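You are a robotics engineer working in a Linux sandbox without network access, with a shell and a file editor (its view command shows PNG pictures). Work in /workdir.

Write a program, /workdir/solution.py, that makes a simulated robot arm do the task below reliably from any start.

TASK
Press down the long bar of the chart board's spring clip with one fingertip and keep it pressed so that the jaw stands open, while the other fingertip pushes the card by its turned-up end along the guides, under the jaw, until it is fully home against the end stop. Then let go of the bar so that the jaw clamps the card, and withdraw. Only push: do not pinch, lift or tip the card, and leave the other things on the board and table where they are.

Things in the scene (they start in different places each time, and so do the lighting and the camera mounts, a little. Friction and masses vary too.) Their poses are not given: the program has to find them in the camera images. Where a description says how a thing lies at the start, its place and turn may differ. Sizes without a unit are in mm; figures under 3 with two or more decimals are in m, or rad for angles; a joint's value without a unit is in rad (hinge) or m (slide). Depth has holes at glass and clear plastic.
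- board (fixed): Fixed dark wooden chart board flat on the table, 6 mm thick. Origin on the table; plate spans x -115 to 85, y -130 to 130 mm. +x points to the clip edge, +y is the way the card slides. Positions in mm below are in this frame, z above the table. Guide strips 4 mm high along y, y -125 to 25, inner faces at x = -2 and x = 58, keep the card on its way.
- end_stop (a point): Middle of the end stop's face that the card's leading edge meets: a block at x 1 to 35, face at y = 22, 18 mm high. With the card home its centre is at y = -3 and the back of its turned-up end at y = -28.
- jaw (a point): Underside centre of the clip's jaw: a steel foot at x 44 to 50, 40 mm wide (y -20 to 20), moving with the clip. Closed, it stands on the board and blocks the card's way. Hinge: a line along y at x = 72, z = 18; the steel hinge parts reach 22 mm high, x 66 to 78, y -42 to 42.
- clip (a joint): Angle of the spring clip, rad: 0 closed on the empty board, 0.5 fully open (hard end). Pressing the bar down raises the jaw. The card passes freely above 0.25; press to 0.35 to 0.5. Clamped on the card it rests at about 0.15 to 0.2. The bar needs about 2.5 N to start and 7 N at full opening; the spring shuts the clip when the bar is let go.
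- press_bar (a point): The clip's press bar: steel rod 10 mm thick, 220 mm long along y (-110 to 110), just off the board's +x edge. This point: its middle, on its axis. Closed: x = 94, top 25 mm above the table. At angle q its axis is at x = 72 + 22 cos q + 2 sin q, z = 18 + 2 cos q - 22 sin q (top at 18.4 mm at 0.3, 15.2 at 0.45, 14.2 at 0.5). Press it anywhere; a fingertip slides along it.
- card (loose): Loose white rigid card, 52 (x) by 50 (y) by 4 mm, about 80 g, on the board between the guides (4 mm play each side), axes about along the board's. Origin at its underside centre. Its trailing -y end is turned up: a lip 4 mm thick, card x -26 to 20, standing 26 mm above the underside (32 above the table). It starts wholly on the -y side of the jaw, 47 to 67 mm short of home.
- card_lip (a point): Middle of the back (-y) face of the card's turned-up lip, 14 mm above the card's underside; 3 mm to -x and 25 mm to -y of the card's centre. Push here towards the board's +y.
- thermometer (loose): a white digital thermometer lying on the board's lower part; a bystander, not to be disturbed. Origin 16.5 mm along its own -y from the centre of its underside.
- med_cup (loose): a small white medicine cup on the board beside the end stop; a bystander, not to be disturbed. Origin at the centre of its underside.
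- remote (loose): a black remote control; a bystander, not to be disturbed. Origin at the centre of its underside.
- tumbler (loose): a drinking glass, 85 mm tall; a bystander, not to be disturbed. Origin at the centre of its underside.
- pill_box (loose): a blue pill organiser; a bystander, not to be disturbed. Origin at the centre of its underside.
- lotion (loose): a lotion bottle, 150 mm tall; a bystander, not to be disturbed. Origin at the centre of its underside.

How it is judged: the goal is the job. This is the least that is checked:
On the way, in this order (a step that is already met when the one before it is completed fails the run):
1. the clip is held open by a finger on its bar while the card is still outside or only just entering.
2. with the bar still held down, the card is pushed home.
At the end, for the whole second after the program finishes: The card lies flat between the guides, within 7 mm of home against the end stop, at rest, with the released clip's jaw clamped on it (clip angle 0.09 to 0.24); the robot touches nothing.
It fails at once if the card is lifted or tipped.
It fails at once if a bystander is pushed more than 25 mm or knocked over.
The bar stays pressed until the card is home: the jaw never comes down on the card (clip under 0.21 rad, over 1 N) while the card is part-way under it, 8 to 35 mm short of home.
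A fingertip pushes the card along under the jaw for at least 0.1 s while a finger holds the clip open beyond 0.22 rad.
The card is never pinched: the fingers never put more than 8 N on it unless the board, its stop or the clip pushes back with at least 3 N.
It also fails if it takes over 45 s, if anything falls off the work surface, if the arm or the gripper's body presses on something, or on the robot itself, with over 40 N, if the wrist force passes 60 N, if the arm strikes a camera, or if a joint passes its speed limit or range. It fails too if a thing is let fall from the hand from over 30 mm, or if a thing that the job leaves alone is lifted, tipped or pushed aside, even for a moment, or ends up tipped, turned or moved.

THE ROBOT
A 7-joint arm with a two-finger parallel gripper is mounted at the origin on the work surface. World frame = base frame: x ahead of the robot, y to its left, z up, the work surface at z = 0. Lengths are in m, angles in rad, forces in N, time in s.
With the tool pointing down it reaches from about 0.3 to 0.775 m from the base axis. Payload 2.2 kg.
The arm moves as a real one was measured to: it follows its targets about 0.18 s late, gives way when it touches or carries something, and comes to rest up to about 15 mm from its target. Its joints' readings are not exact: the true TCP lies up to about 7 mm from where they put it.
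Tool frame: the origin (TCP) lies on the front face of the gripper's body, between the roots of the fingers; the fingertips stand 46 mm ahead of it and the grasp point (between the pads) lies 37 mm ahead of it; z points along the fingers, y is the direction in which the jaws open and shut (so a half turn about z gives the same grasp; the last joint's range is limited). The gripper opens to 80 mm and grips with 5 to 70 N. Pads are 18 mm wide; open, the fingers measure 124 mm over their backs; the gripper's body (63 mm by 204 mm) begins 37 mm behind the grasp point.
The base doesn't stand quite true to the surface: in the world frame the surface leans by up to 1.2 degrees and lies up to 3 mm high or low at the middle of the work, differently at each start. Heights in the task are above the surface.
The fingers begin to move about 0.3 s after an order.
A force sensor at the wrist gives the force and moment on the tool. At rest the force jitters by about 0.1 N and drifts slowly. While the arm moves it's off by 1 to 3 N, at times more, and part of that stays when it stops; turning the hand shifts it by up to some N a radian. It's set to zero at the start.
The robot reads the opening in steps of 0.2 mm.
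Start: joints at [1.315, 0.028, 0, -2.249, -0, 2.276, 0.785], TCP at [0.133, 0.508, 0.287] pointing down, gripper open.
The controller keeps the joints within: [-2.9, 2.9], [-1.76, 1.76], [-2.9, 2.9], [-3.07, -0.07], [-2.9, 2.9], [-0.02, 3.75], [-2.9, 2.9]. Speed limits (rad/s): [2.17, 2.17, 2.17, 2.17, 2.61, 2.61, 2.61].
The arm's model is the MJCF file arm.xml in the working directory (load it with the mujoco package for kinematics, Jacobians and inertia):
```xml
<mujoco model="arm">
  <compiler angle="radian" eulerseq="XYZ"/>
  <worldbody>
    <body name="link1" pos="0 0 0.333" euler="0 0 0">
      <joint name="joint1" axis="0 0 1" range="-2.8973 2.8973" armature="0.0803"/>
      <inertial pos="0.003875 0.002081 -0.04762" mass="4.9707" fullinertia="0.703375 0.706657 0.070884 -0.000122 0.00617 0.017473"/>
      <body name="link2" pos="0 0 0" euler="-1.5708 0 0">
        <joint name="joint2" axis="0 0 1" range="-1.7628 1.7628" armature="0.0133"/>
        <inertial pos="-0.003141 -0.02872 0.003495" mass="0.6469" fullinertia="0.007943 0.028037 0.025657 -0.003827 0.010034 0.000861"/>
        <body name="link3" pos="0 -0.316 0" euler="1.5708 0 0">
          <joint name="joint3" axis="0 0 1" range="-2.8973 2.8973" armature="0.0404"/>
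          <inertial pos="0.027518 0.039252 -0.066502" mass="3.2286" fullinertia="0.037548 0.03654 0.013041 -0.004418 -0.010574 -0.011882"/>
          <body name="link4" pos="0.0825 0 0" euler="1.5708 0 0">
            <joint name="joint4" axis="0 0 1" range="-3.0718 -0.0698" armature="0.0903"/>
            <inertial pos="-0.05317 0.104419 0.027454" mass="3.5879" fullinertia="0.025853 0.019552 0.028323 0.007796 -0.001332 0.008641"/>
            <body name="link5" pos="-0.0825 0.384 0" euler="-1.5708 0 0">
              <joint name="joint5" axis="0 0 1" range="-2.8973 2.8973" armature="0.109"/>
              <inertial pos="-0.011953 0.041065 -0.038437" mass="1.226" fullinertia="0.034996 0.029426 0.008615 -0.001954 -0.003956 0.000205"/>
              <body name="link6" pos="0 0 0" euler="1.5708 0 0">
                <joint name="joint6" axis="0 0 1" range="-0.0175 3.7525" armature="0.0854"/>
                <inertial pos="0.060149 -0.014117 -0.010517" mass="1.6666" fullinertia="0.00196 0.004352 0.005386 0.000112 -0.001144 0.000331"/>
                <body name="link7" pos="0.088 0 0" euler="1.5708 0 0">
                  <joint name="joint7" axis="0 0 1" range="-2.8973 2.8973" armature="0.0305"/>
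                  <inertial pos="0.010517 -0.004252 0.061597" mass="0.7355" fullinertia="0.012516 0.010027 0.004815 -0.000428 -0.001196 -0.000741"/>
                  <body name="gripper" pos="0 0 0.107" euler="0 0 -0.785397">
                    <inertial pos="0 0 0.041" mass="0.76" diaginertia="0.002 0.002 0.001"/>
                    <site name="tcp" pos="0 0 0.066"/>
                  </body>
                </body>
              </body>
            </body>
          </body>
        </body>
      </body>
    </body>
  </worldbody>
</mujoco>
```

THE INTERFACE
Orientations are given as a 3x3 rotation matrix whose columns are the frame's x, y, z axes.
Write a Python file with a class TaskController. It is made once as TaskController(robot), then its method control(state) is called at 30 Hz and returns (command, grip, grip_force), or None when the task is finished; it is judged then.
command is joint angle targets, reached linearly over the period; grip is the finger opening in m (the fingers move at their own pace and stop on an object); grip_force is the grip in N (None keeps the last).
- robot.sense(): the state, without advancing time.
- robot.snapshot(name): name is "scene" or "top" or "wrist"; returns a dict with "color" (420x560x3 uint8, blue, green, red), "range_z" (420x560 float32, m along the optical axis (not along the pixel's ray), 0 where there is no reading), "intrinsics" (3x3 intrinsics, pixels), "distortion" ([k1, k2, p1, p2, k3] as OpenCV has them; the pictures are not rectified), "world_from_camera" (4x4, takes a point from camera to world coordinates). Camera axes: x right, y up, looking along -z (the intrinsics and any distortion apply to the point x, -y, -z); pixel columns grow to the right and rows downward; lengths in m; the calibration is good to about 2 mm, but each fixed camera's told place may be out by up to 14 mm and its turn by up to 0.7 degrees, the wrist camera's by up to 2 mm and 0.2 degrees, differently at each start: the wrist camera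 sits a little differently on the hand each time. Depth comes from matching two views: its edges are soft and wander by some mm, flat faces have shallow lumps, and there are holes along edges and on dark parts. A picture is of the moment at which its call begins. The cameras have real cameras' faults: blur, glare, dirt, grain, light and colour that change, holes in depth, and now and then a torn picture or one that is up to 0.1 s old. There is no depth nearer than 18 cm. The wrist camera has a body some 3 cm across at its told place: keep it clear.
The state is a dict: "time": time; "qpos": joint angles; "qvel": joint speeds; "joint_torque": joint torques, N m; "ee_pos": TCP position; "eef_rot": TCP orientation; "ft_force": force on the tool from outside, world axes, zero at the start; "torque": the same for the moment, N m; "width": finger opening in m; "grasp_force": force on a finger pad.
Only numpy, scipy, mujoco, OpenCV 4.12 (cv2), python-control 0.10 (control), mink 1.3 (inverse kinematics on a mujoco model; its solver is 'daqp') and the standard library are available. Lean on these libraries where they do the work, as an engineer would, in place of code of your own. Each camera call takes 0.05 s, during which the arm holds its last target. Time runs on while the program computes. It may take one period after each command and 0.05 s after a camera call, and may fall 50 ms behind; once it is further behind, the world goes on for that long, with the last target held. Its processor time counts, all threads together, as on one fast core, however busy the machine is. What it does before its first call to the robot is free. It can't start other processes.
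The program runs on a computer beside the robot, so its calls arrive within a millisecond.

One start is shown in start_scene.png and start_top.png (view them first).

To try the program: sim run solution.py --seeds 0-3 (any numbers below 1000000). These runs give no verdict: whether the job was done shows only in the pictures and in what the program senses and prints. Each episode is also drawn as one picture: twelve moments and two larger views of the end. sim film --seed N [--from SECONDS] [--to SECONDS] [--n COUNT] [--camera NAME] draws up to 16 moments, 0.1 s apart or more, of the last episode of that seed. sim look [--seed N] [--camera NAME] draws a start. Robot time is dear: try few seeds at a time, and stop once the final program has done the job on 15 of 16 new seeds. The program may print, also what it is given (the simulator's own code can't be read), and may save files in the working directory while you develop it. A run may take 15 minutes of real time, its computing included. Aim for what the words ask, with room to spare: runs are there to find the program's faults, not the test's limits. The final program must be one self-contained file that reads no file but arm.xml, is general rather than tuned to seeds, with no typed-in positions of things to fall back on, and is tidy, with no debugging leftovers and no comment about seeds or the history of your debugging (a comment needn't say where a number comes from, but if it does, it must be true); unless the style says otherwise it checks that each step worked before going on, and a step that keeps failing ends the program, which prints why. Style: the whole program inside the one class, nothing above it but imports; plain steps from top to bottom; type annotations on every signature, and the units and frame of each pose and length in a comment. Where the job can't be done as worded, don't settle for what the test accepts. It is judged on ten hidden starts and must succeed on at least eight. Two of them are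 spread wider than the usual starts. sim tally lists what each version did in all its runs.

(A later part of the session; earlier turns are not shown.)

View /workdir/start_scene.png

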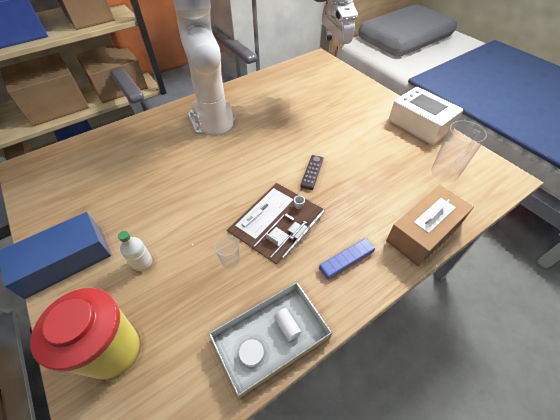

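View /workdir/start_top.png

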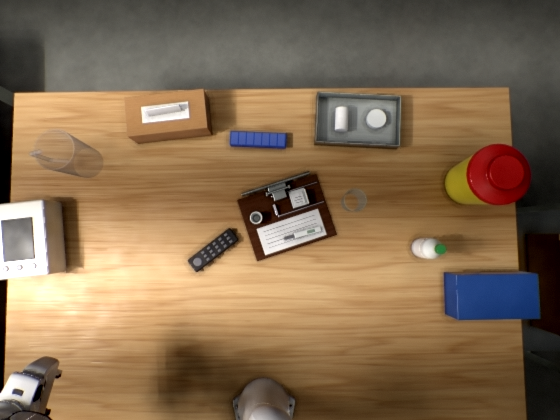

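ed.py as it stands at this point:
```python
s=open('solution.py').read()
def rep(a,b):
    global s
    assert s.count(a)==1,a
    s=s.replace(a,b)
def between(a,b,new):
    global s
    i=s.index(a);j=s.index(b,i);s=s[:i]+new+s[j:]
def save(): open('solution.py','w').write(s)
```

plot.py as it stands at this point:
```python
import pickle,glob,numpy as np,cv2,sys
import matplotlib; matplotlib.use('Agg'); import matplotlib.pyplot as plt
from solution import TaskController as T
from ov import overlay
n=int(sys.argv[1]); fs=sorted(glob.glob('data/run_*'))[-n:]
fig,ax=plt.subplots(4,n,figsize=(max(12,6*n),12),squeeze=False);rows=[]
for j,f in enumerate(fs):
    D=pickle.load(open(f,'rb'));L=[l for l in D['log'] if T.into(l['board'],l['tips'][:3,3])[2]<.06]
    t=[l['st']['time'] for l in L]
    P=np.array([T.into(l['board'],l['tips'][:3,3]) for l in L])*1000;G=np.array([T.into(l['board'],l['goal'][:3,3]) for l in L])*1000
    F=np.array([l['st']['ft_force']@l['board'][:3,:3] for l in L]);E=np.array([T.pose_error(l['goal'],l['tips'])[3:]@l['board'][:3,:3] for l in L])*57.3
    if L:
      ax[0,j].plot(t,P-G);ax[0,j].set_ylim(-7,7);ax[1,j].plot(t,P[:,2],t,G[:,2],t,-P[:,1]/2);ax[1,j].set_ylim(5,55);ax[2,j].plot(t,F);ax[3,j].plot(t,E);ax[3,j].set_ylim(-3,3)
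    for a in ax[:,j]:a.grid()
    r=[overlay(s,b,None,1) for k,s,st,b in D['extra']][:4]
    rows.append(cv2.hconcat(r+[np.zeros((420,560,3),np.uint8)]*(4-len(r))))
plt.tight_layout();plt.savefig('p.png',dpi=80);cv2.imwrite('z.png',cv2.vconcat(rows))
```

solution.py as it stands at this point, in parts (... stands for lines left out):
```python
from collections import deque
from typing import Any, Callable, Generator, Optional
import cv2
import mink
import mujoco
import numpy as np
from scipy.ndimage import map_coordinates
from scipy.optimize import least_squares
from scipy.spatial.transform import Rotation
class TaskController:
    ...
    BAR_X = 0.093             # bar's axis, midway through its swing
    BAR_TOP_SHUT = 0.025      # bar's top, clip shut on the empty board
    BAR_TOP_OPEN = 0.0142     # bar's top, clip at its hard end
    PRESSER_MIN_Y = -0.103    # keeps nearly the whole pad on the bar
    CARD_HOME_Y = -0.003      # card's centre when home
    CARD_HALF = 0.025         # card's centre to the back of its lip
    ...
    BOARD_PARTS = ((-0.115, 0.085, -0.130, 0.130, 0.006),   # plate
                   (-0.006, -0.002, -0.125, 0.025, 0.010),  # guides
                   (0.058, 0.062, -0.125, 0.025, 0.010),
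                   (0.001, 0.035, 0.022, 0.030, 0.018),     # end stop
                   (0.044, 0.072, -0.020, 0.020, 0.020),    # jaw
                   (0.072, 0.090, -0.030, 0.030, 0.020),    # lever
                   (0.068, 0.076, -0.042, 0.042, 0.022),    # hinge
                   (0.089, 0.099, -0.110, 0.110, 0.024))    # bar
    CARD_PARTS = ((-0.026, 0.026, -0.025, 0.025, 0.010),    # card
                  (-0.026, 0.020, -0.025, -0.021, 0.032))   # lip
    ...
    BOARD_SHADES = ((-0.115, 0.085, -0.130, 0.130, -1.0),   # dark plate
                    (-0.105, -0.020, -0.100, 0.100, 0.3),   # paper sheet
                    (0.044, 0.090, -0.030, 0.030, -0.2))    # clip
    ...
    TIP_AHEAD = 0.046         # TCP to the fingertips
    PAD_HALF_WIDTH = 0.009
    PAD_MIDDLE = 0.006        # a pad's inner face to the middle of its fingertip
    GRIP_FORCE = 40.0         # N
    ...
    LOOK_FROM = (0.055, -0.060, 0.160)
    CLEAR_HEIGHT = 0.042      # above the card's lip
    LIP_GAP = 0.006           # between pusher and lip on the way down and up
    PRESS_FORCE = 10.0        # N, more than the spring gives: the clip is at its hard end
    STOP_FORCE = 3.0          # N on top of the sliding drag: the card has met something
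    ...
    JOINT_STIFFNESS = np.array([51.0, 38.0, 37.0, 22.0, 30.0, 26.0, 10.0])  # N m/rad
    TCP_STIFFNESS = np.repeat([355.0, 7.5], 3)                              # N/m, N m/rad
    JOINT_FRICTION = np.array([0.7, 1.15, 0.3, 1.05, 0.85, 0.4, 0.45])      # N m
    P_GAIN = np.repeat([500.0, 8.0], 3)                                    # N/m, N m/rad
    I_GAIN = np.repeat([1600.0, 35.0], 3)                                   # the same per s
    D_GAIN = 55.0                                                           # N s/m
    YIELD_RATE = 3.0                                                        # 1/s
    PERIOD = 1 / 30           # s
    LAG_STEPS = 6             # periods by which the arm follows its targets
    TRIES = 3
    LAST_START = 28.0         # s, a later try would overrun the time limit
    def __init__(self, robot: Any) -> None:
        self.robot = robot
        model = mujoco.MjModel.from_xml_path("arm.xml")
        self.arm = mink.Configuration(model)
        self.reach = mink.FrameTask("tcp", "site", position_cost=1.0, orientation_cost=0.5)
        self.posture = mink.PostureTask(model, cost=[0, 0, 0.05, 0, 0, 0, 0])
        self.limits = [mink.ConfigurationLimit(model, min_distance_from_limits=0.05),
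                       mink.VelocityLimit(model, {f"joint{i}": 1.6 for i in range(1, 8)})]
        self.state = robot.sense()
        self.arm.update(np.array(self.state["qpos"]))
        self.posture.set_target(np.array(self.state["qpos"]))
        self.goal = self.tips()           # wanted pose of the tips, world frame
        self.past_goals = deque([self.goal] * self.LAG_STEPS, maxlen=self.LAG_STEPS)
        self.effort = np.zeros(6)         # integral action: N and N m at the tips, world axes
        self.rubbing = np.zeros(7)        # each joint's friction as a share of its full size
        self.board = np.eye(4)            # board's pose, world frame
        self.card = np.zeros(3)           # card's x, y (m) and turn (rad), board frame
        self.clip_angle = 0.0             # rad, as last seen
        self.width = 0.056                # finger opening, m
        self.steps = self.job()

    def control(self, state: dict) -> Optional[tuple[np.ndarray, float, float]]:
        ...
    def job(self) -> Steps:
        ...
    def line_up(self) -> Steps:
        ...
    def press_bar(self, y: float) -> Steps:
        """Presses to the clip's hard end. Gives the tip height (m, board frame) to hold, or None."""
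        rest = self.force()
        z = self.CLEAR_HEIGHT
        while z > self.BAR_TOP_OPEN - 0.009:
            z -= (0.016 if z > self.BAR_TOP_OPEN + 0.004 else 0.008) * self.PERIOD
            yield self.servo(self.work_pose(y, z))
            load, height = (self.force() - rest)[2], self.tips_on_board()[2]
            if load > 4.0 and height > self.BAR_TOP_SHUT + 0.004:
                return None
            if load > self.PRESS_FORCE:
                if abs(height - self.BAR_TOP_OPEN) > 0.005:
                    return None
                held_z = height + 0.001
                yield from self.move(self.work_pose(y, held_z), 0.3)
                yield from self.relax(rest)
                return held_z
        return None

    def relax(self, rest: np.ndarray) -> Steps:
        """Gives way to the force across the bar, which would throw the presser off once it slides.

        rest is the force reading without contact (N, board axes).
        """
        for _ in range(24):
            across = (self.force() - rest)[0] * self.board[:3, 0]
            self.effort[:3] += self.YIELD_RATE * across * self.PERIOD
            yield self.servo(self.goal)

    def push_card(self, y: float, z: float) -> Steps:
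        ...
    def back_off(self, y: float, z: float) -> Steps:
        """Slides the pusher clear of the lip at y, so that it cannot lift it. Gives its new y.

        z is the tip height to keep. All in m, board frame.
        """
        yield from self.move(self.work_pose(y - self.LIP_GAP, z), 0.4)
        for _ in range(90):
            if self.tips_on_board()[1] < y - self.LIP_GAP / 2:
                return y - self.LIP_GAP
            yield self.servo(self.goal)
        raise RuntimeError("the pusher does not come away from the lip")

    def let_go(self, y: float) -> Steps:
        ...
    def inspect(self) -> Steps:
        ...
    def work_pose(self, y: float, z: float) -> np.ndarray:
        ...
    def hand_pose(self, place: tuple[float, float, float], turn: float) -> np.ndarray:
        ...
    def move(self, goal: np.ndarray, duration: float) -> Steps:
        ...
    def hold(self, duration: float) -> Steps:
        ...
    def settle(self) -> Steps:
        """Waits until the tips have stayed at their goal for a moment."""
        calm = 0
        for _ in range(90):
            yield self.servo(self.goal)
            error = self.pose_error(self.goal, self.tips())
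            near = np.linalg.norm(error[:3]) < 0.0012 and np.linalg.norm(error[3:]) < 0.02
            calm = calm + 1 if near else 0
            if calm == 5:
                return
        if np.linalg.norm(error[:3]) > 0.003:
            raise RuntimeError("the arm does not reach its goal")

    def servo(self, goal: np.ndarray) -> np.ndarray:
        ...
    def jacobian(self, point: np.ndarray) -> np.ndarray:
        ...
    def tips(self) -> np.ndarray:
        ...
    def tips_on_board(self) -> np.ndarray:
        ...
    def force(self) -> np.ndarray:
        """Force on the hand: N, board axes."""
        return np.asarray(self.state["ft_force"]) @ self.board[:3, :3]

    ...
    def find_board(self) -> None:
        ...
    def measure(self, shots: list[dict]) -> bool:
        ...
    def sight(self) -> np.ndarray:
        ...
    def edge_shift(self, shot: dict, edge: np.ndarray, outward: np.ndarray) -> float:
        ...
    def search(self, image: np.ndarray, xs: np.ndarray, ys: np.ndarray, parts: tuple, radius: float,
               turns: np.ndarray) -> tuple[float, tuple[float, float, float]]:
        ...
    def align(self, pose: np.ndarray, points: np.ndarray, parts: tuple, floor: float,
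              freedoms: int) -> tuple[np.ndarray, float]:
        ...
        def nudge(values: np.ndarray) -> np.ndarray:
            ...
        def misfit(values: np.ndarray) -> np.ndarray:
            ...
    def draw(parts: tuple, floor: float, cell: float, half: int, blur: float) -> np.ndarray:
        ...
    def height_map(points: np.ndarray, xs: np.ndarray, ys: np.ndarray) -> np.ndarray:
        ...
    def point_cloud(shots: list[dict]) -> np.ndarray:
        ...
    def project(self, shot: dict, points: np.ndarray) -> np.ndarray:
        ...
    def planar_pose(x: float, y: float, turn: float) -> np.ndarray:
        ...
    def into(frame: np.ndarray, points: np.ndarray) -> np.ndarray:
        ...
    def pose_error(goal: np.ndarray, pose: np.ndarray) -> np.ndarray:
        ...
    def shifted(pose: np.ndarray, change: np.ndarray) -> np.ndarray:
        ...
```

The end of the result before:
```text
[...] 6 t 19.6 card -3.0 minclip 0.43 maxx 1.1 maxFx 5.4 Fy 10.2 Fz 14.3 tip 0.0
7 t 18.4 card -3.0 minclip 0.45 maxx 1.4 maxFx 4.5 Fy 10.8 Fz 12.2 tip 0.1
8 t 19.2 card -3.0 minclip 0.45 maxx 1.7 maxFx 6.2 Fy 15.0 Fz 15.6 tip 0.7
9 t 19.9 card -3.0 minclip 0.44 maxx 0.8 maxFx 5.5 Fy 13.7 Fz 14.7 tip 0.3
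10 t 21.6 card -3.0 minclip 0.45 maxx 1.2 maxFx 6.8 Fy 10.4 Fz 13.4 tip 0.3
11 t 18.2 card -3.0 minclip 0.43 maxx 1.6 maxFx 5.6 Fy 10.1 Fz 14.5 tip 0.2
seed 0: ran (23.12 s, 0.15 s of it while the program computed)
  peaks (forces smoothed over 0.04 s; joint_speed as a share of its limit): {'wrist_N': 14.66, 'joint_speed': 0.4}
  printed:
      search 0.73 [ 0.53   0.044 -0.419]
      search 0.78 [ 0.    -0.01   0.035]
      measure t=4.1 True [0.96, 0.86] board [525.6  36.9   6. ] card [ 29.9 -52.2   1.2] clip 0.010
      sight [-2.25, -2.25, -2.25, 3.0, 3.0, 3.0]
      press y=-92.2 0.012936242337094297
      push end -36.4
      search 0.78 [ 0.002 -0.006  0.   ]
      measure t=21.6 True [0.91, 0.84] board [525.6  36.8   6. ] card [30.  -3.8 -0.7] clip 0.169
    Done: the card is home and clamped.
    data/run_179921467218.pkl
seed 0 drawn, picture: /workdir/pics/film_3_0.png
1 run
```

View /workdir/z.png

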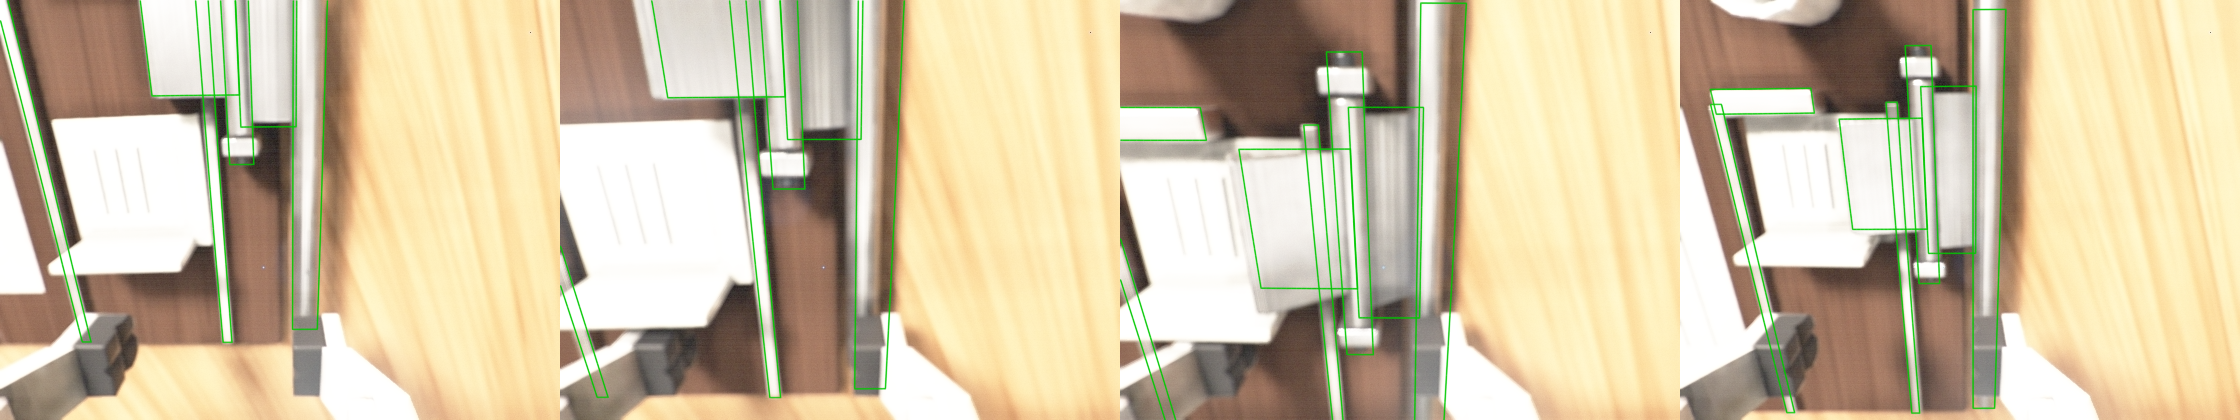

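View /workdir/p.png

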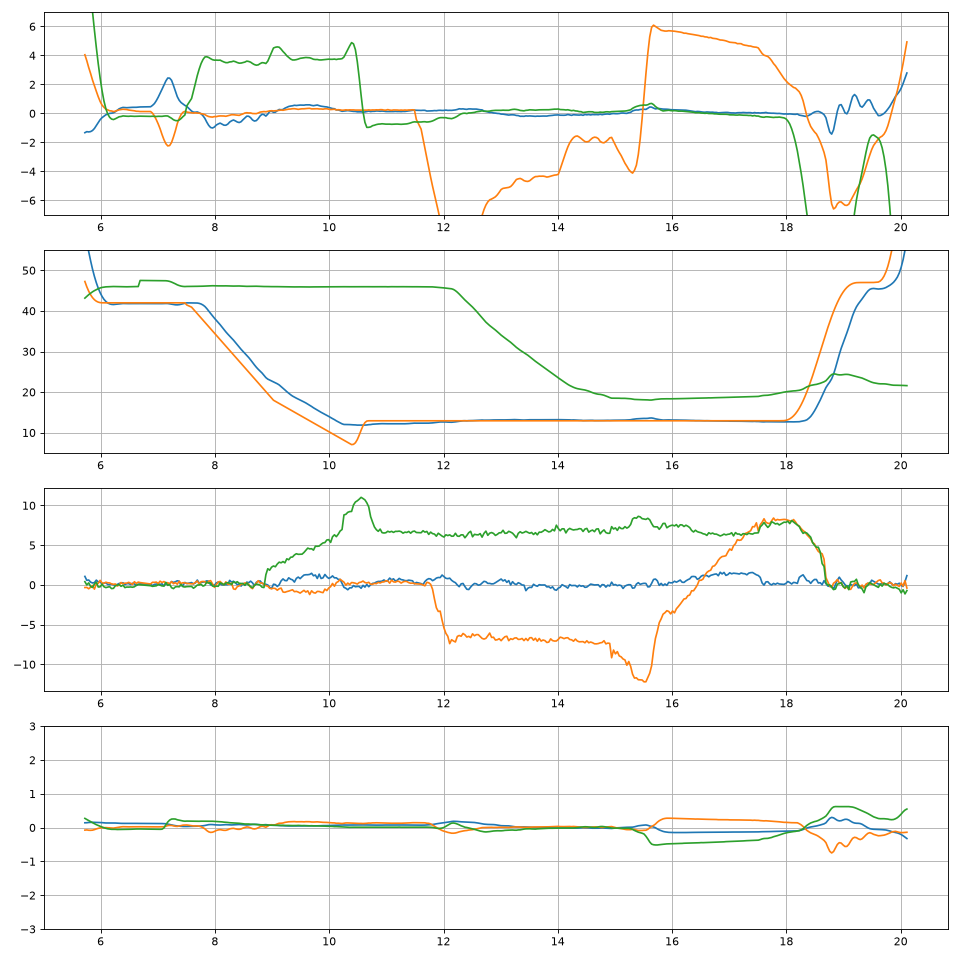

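```bash
cd /workdir; sim film --seed 0 --from 14.4 --to 19.4 --n 12 --camera wrist
```

```text
picture: /workdir/pics/part_0_0.png
```

View /workdir/pics/part_0_0.png

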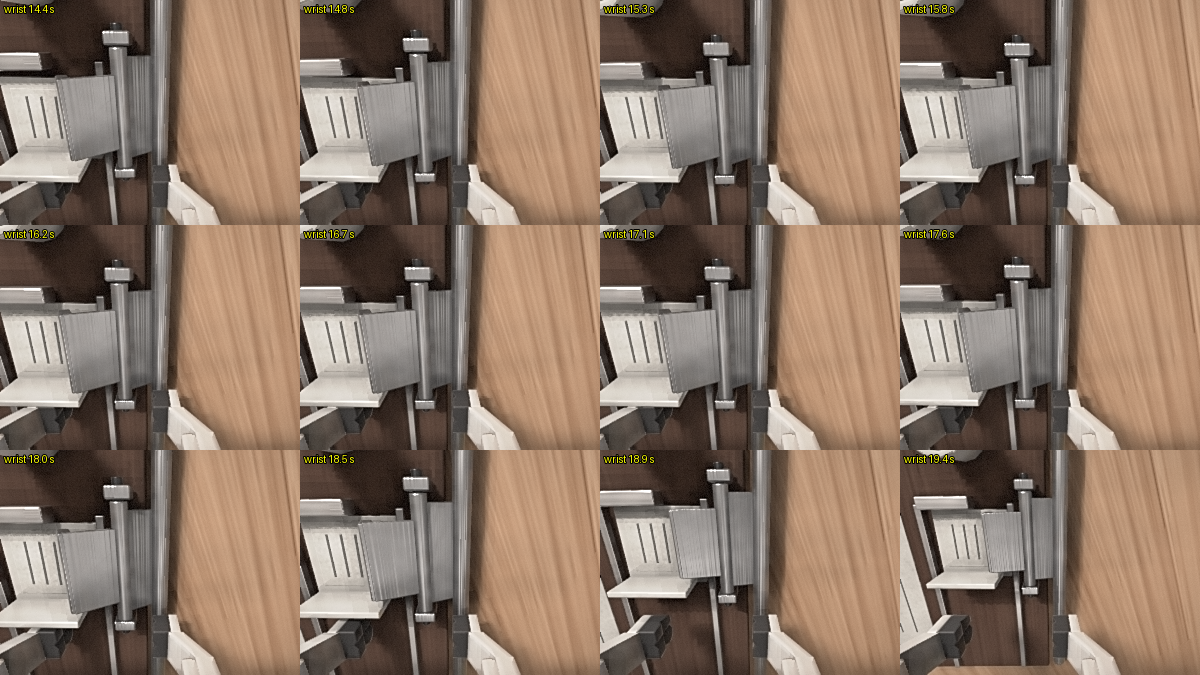

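```bash
cd /workdir; python3 - <<'E'
from ed import *
rep("        rest = self.force()\n","        self.force_zero = np.array(self.state[\"ft_force\"])\n")
rep("(self.force() - rest)[2]","self.force()[2]")
rep("self.relax(rest)","self.relax()")
rep("height + 0.001\n","height + 0.0014\n")
between("    def relax(","        for _ in range(24)",'''    def relax(self) -> Steps:
        """Gives way to the force across the bar, which would throw the presser off once it slides."""
''')
rep("(self.force() - rest)[0]","self.force()[0]")
rep('''np.asarray(self.state["ft_force"]) @''','''(self.state["ft_force"] - self.force_zero) @''')
rep("""        self.board = np.eye(4) ""","""        self.force_zero = np.zeros(3)     # force reading without contact: N, world axes
        self.board = np.eye(4) """)
rep("""        for _ in range(90):
            if self.tips_on""","""        for _ in range(150):
            if self.tips_on""")
save()
E
cat solution.py dbg_tail.py > dev.py; sim run dev.py --seeds 6,8,9,11; python3 plot.py 4
```

View /workdir/z.png

View /workdir/p.png

```text
seed 6: ran (44.71 s, 0.28 s of it while the program computed)
  peaks (forces smoothed over 0.04 s; joint_speed as a share of its limit): {'wrist_N': 15.07, 'joint_speed': 0.38}
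  printed:
      search 0.7 [ 0.518  0.076 -0.07 ]
      search 0.78 [ 0.012  0.    -0.035]
      measure t=4.0 True [0.95, 0.87] board [529.8  77.    7.9] card [ 30.5 -57.2  -0.7] clip 0.026
      sight [-2.25, -2.25, -2.25, 2.5, 2.5, 2.5]
      press y=-97.2 None
      search 0.8 [ 0.002 -0.004  0.   ]
      measure t=14.4 True [0.95, 0.87] board [530.   76.7   7.9] card [ 30.5 -57.2  -0.5] clip 0.024
      sight [-2.25, -2.25, -2.25, 2.75, 2.75, 2.75]
      press y=-97.2 None
      search 0.8 [ 0.002 -0.004  0.   ]
      measure t=24.9 True [0.96, 0.87] board [530.1  76.7   7.9] card [ 30.8 -57.3  -0.6] clip 0.024
      sight [-2.25, -2.25, -2.25, 2.75, 2.75, 2.75]
      press y=-97.3 0.0109401921174021
      push end -36.9
      search 0.79 [ 0.002 -0.004  0.   ]
      measure t=43.2 True [0.9, 0.85] board [529.8  76.3   8. ] card [30.6 -3.9 -2.2] clip 0.185
    Done: the card is home and clamped.
    data/run_179921474644.pkl
seed 8: ran (22.92 s, 0.22 s of it while the program computed)
  peaks (forces smoothed over 0.04 s; joint_speed as a share of its limit): {'wrist_N': 13.57, 'joint_speed': 0.4}
  printed:
      search 0.77 [0.486 0.18  0.209]
      search 0.77 [0.004 0.002 0.035]
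      measure t=3.7 True [0.95, 0.87] board [489.8 185.2   1.5] card [ 30.  -63.3  -0.8] clip 0.019
      sight [-2.5, -2.5, -2.5, 4.0, 3.75, 3.75]
      press y=-103.3 0.013362851991949042
      push end -37.5
      search 0.77 [ 0.002 -0.006  0.   ]
      measure t=21.4 True [0.9, 0.84] board [490.1 184.9   1.8] card [29.8 -4.1 -1. ] clip 0.180
    Done: the card is home and clamped.
    data/run_179921473077.pkl
seed 9: ran (23.54 s, 0.17 s of it while the program computed)
  peaks (forces smoothed over 0.04 s; joint_speed as a share of its limit): {'wrist_N': 16.98, 'joint_speed': 0.49}
  printed:
      search 0.83 [ 0.458 -0.128  0.209]
      search 0.8 [-0.014 -0.014  0.035]
      measure t=4.5 True [0.96, 0.87] board [ 446.6 -141.8    3.3] card [ 29.9 -52.3   3.2] clip 0.012
      sight [-0.5, -0.5, -0.5, 4.0, 3.75, 4.0]
      press y=-92.3 0.01420912668134365
      push end -36.3
      search 0.79 [ 0.    -0.006  0.   ]
      measure t=22.0 True [0.9, 0.83] board [ 446.8 -141.5    3.4] card [29.9 -3.8 -0.3] clip 0.181
    Done: the card is home and clamped.
    data/run_179921473121.pkl
seed 11: ran (23.57 s, 0.21 s of it while the program computed)
  peaks (forces smoothed over 0.04 s; joint_speed as a share of its limit): {'wrist_N': 14.38, 'joint_speed': 0.44}
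  printed:
      search 0.81 [ 0.554 -0.06  -0.349]
      search 0.78 [ 0.022  0.    -0.035]
      measure t=4.5 True [0.94, 0.87] board [574.2 -66.9  -0.7] card [ 28.8 -51.6  -2.2] clip 0.016
      sight [-3.0, -3.0, -3.0, 2.75, 3.0, 3.0]
      press y=-91.6 0.013224835656418453
      push end -35.6
      search 0.78 [ 0.002 -0.004  0.   ]
      measure t=22.0 True [0.92, 0.85] board [ 5.739e+02 -6.700e+01 -5.000e-01] card [27.4 -3.8 -1.4] clip 0.173
    Done: the card is home and clamped.
    data/run_179921473085.pkl
seed 6 drawn, picture: /workdir/pics/film_7_6.png
seed 8 drawn, picture: /workdir/pics/film_7_8.png
seed 9 drawn, picture: /workdir/pics/film_7_9.png
seed 11 drawn, picture: /workdir/pics/film_7_11.png
4 run
```

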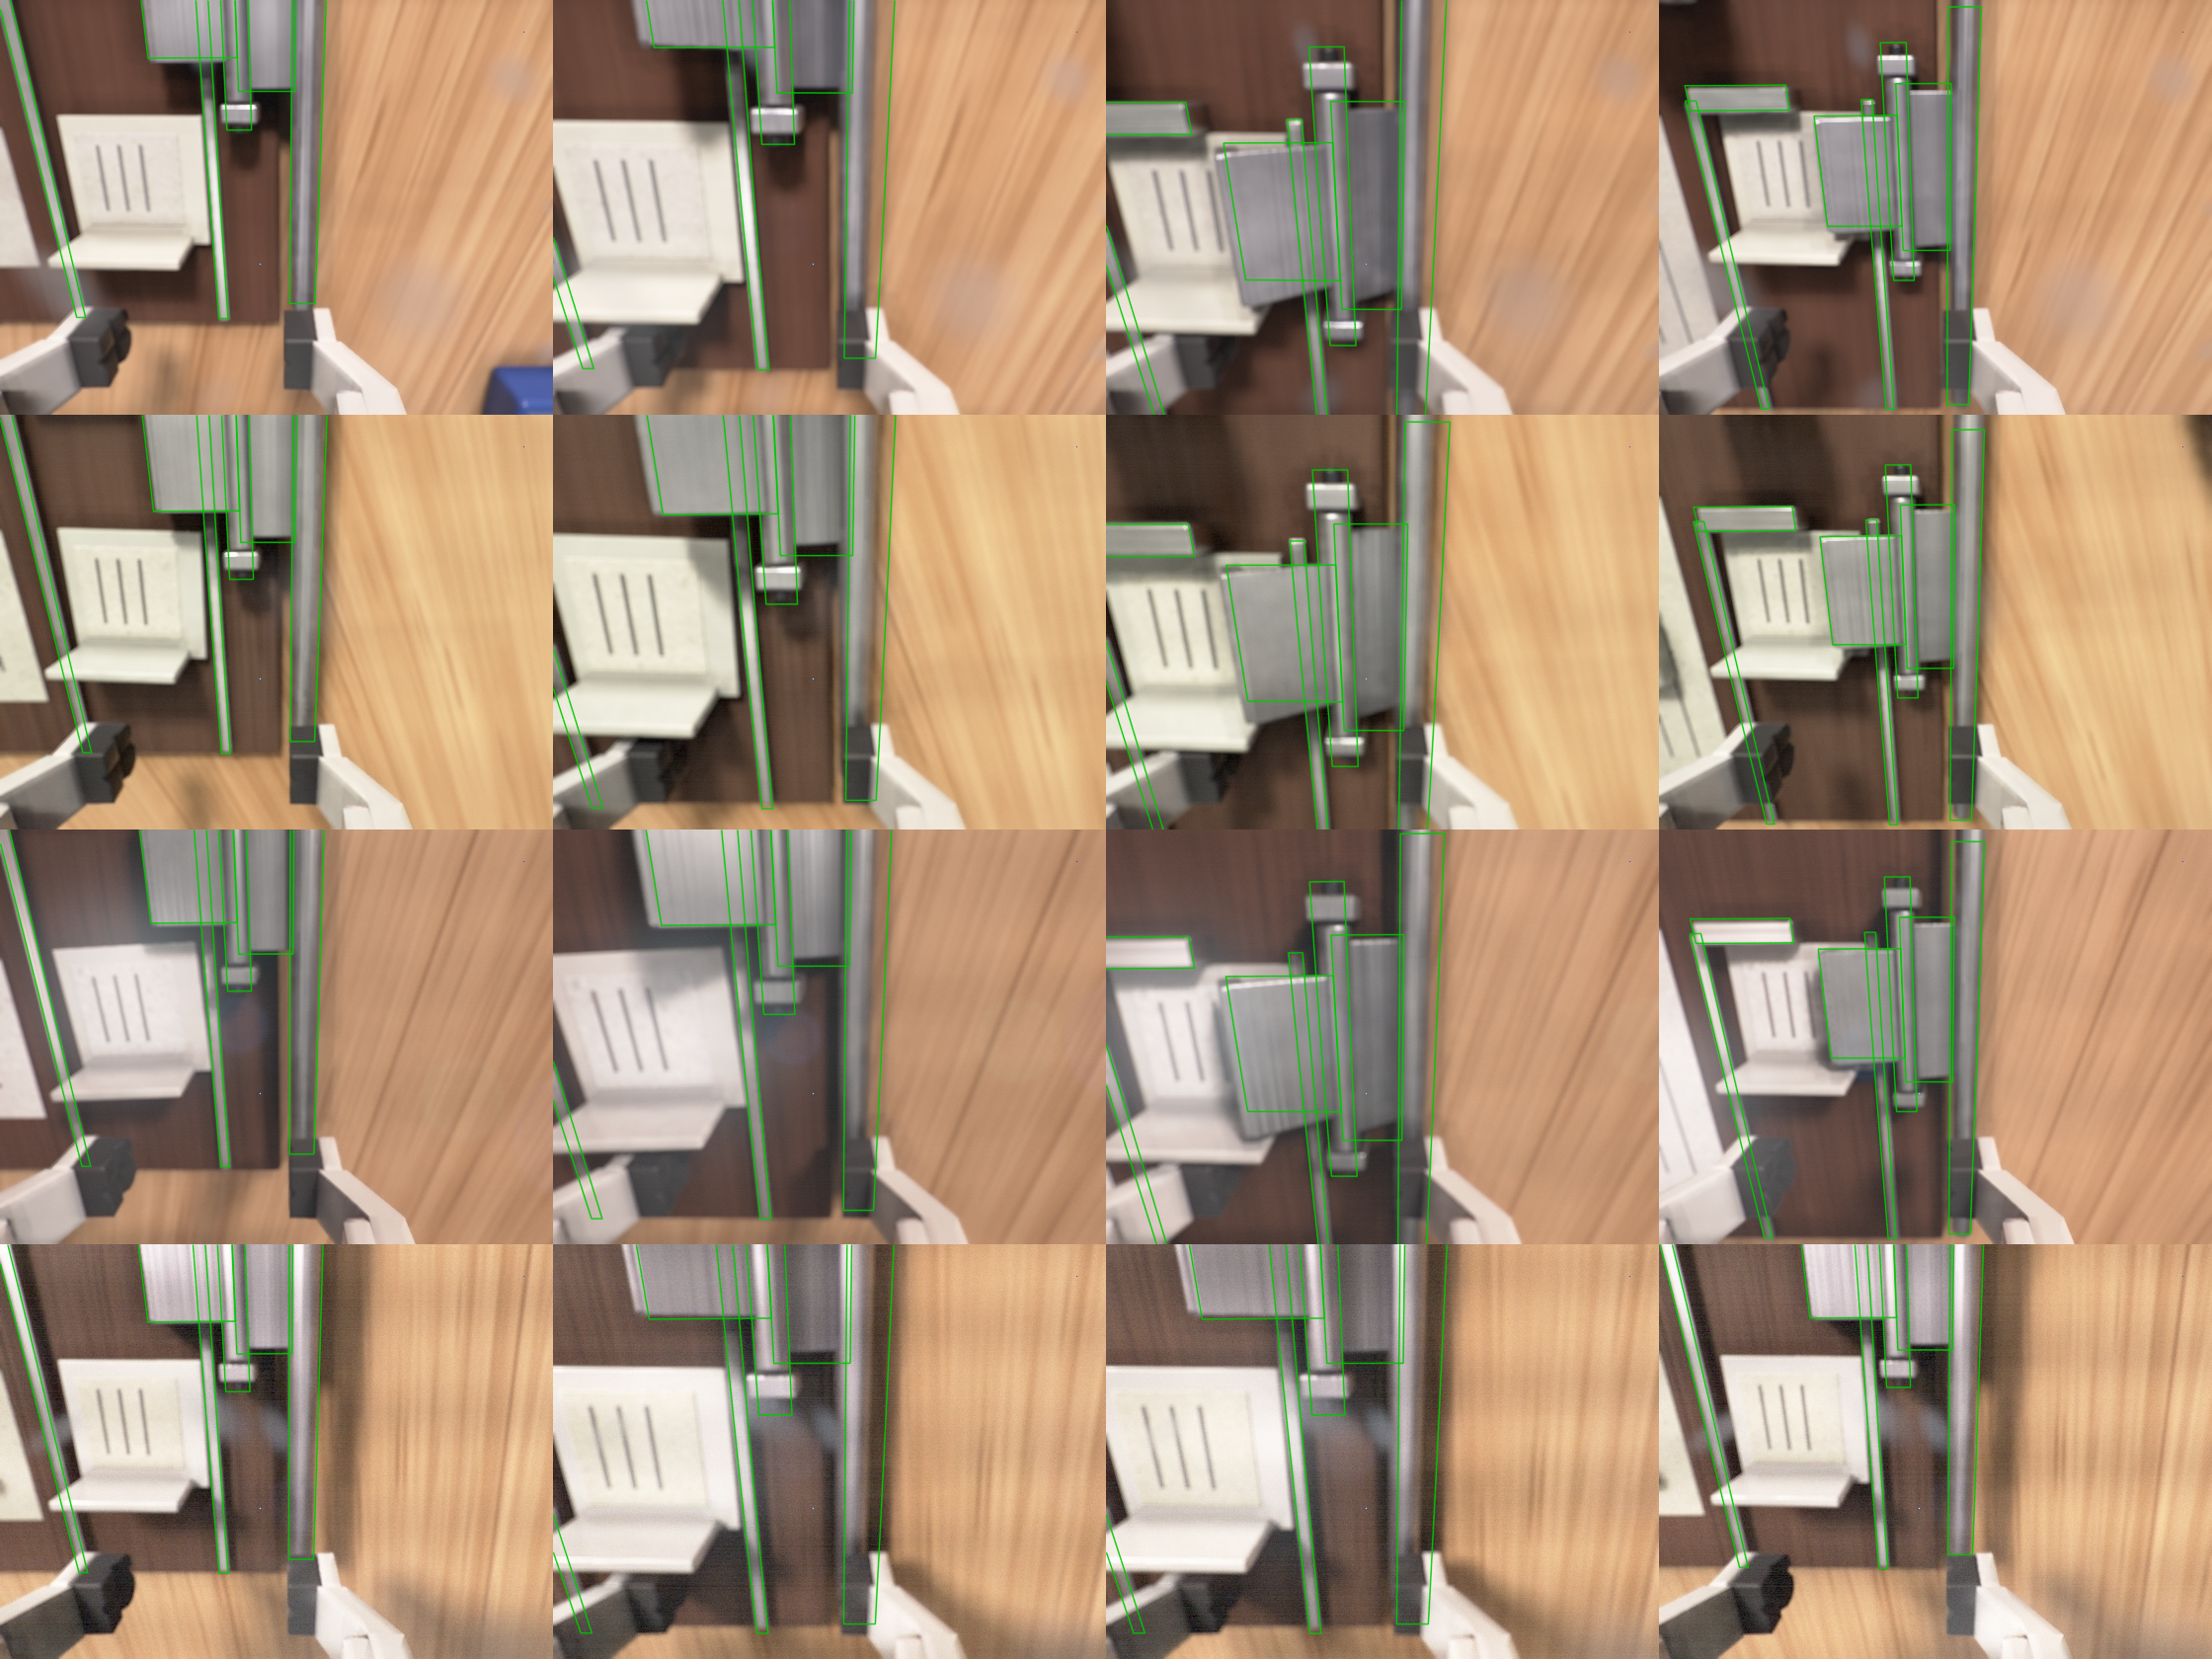

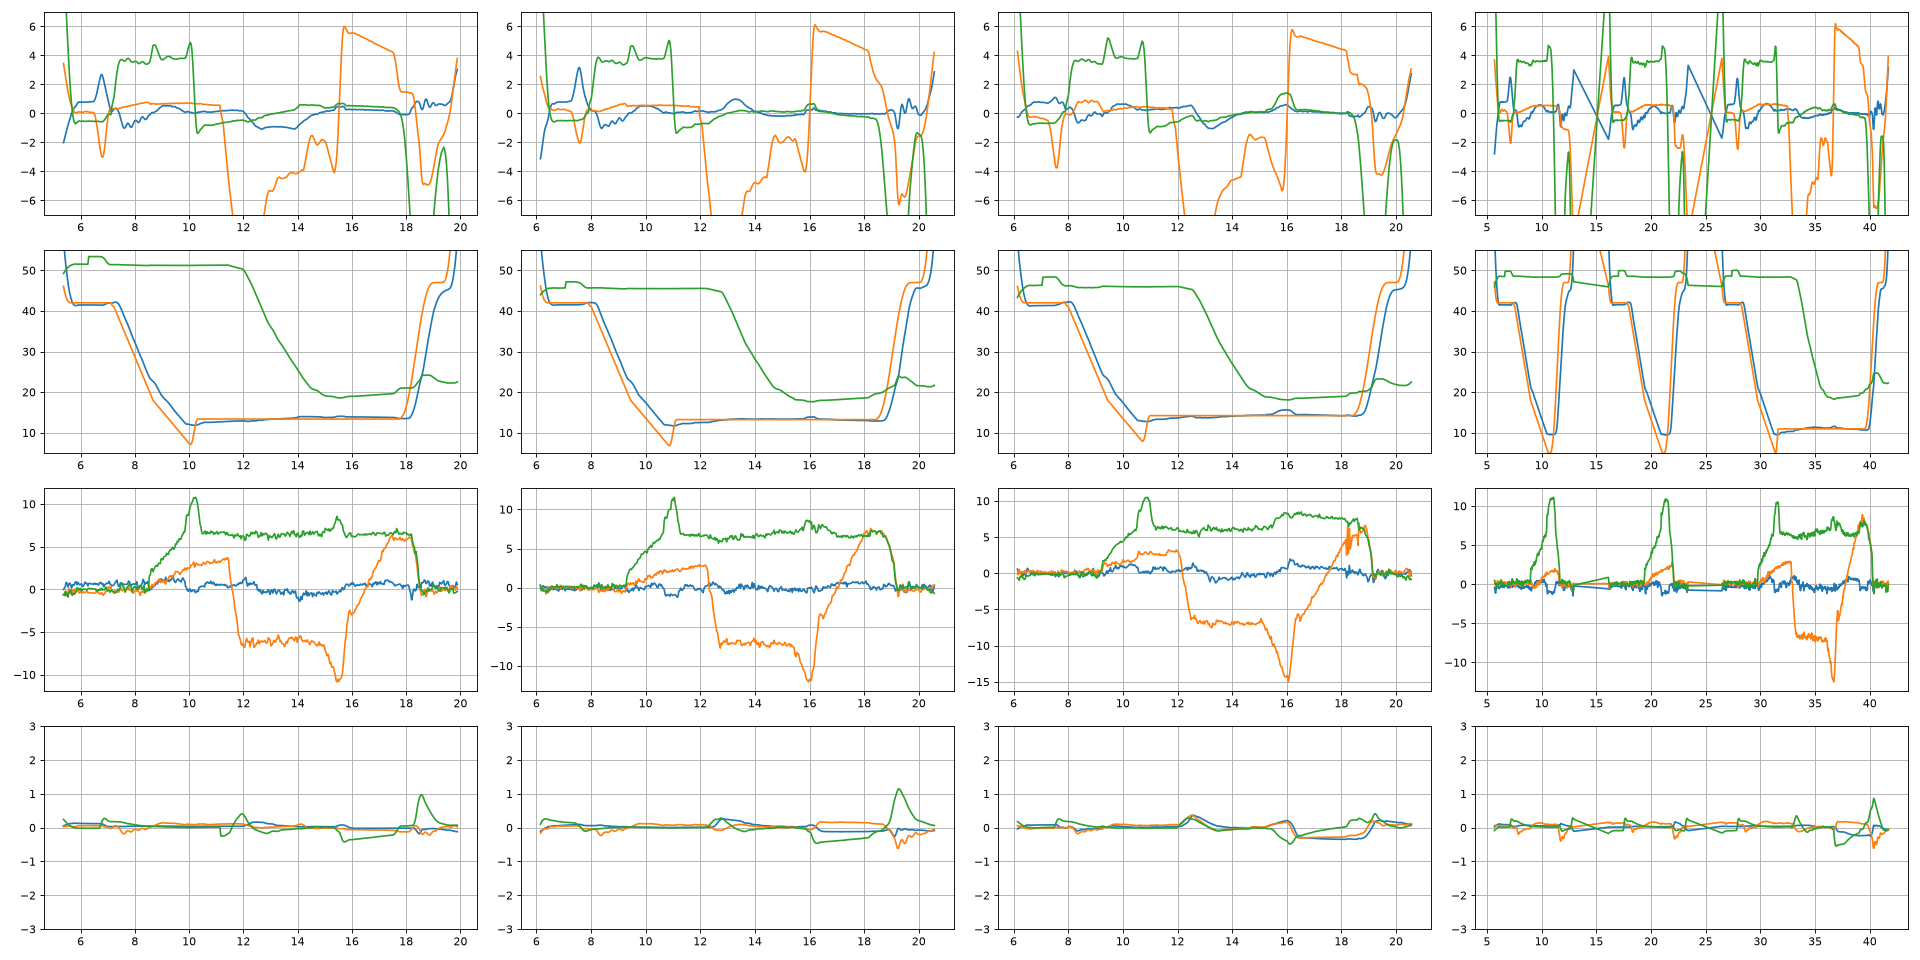

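```bash
cd /workdir; cat > tum.py <<'E'
import pickle,glob,numpy as np,cv2,sys
from solution import TaskController as T
o=[]
for f in sorted(glob.glob('data/run_*'))[-int(sys.argv[1]):]:
    D=pickle.load(open(f,'rb'));m=D['meas'][0];b=m['board'];sh=D['shots'][0][1]
    xs=np.arange(-.2,.2,.001);ys=np.arange(-.3,.15,.001);g=np.stack([*np.meshgrid(xs,ys),np.full((len(ys),len(xs)),.0)],-1).reshape(-1,3)
    # board as located in the top camera, so that camera's offset cancels
    b0=m['b0'].copy();b0[:3,:3]=b[:3,:3]
    px=T.project(T,sh,g@b0[:3,:3].T+b0[:3,3]).reshape(len(ys),len(xs),2)
    im=cv2.remap(sh['color'],px,None,1);z=cv2.remap(sh['range_z'],px,None,0);im[z==0]=im[z==0]//2+np.uint8([0,100,0])
    cv2.rectangle(im,(200-43,300-149),(200+161,300-78),(0,0,255),1);o.append(im[::-1])
    h=cv2.morphologyEx(np.uint8(z==0),cv2.MORPH_OPEN,np.ones((15,15)))[:170];r,c=np.nonzero(h);print(ys[r.max()].round(3),xs[c].mean().round(3))
cv2.imwrite('z.png',cv2.hconcat(o[:5]))
E
python3 tum.py 5
```

View /workdir/z.png

```text
-0.23 -0.114
Traceback (most recent call last):
  File "/workdir/tum.py", line 12, in <module>
    h=cv2.morphologyEx(np.uint8(z==0),cv2.MORPH_OPEN,np.ones((15,15)))[:170];r,c=np.nonzero(h);print(ys[r.max()].round(3),xs[c].mean().round(3))
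                                                                                                        ~~~~~^^
ValueError: zero-size array to reduction operation maximum which has no identity
```

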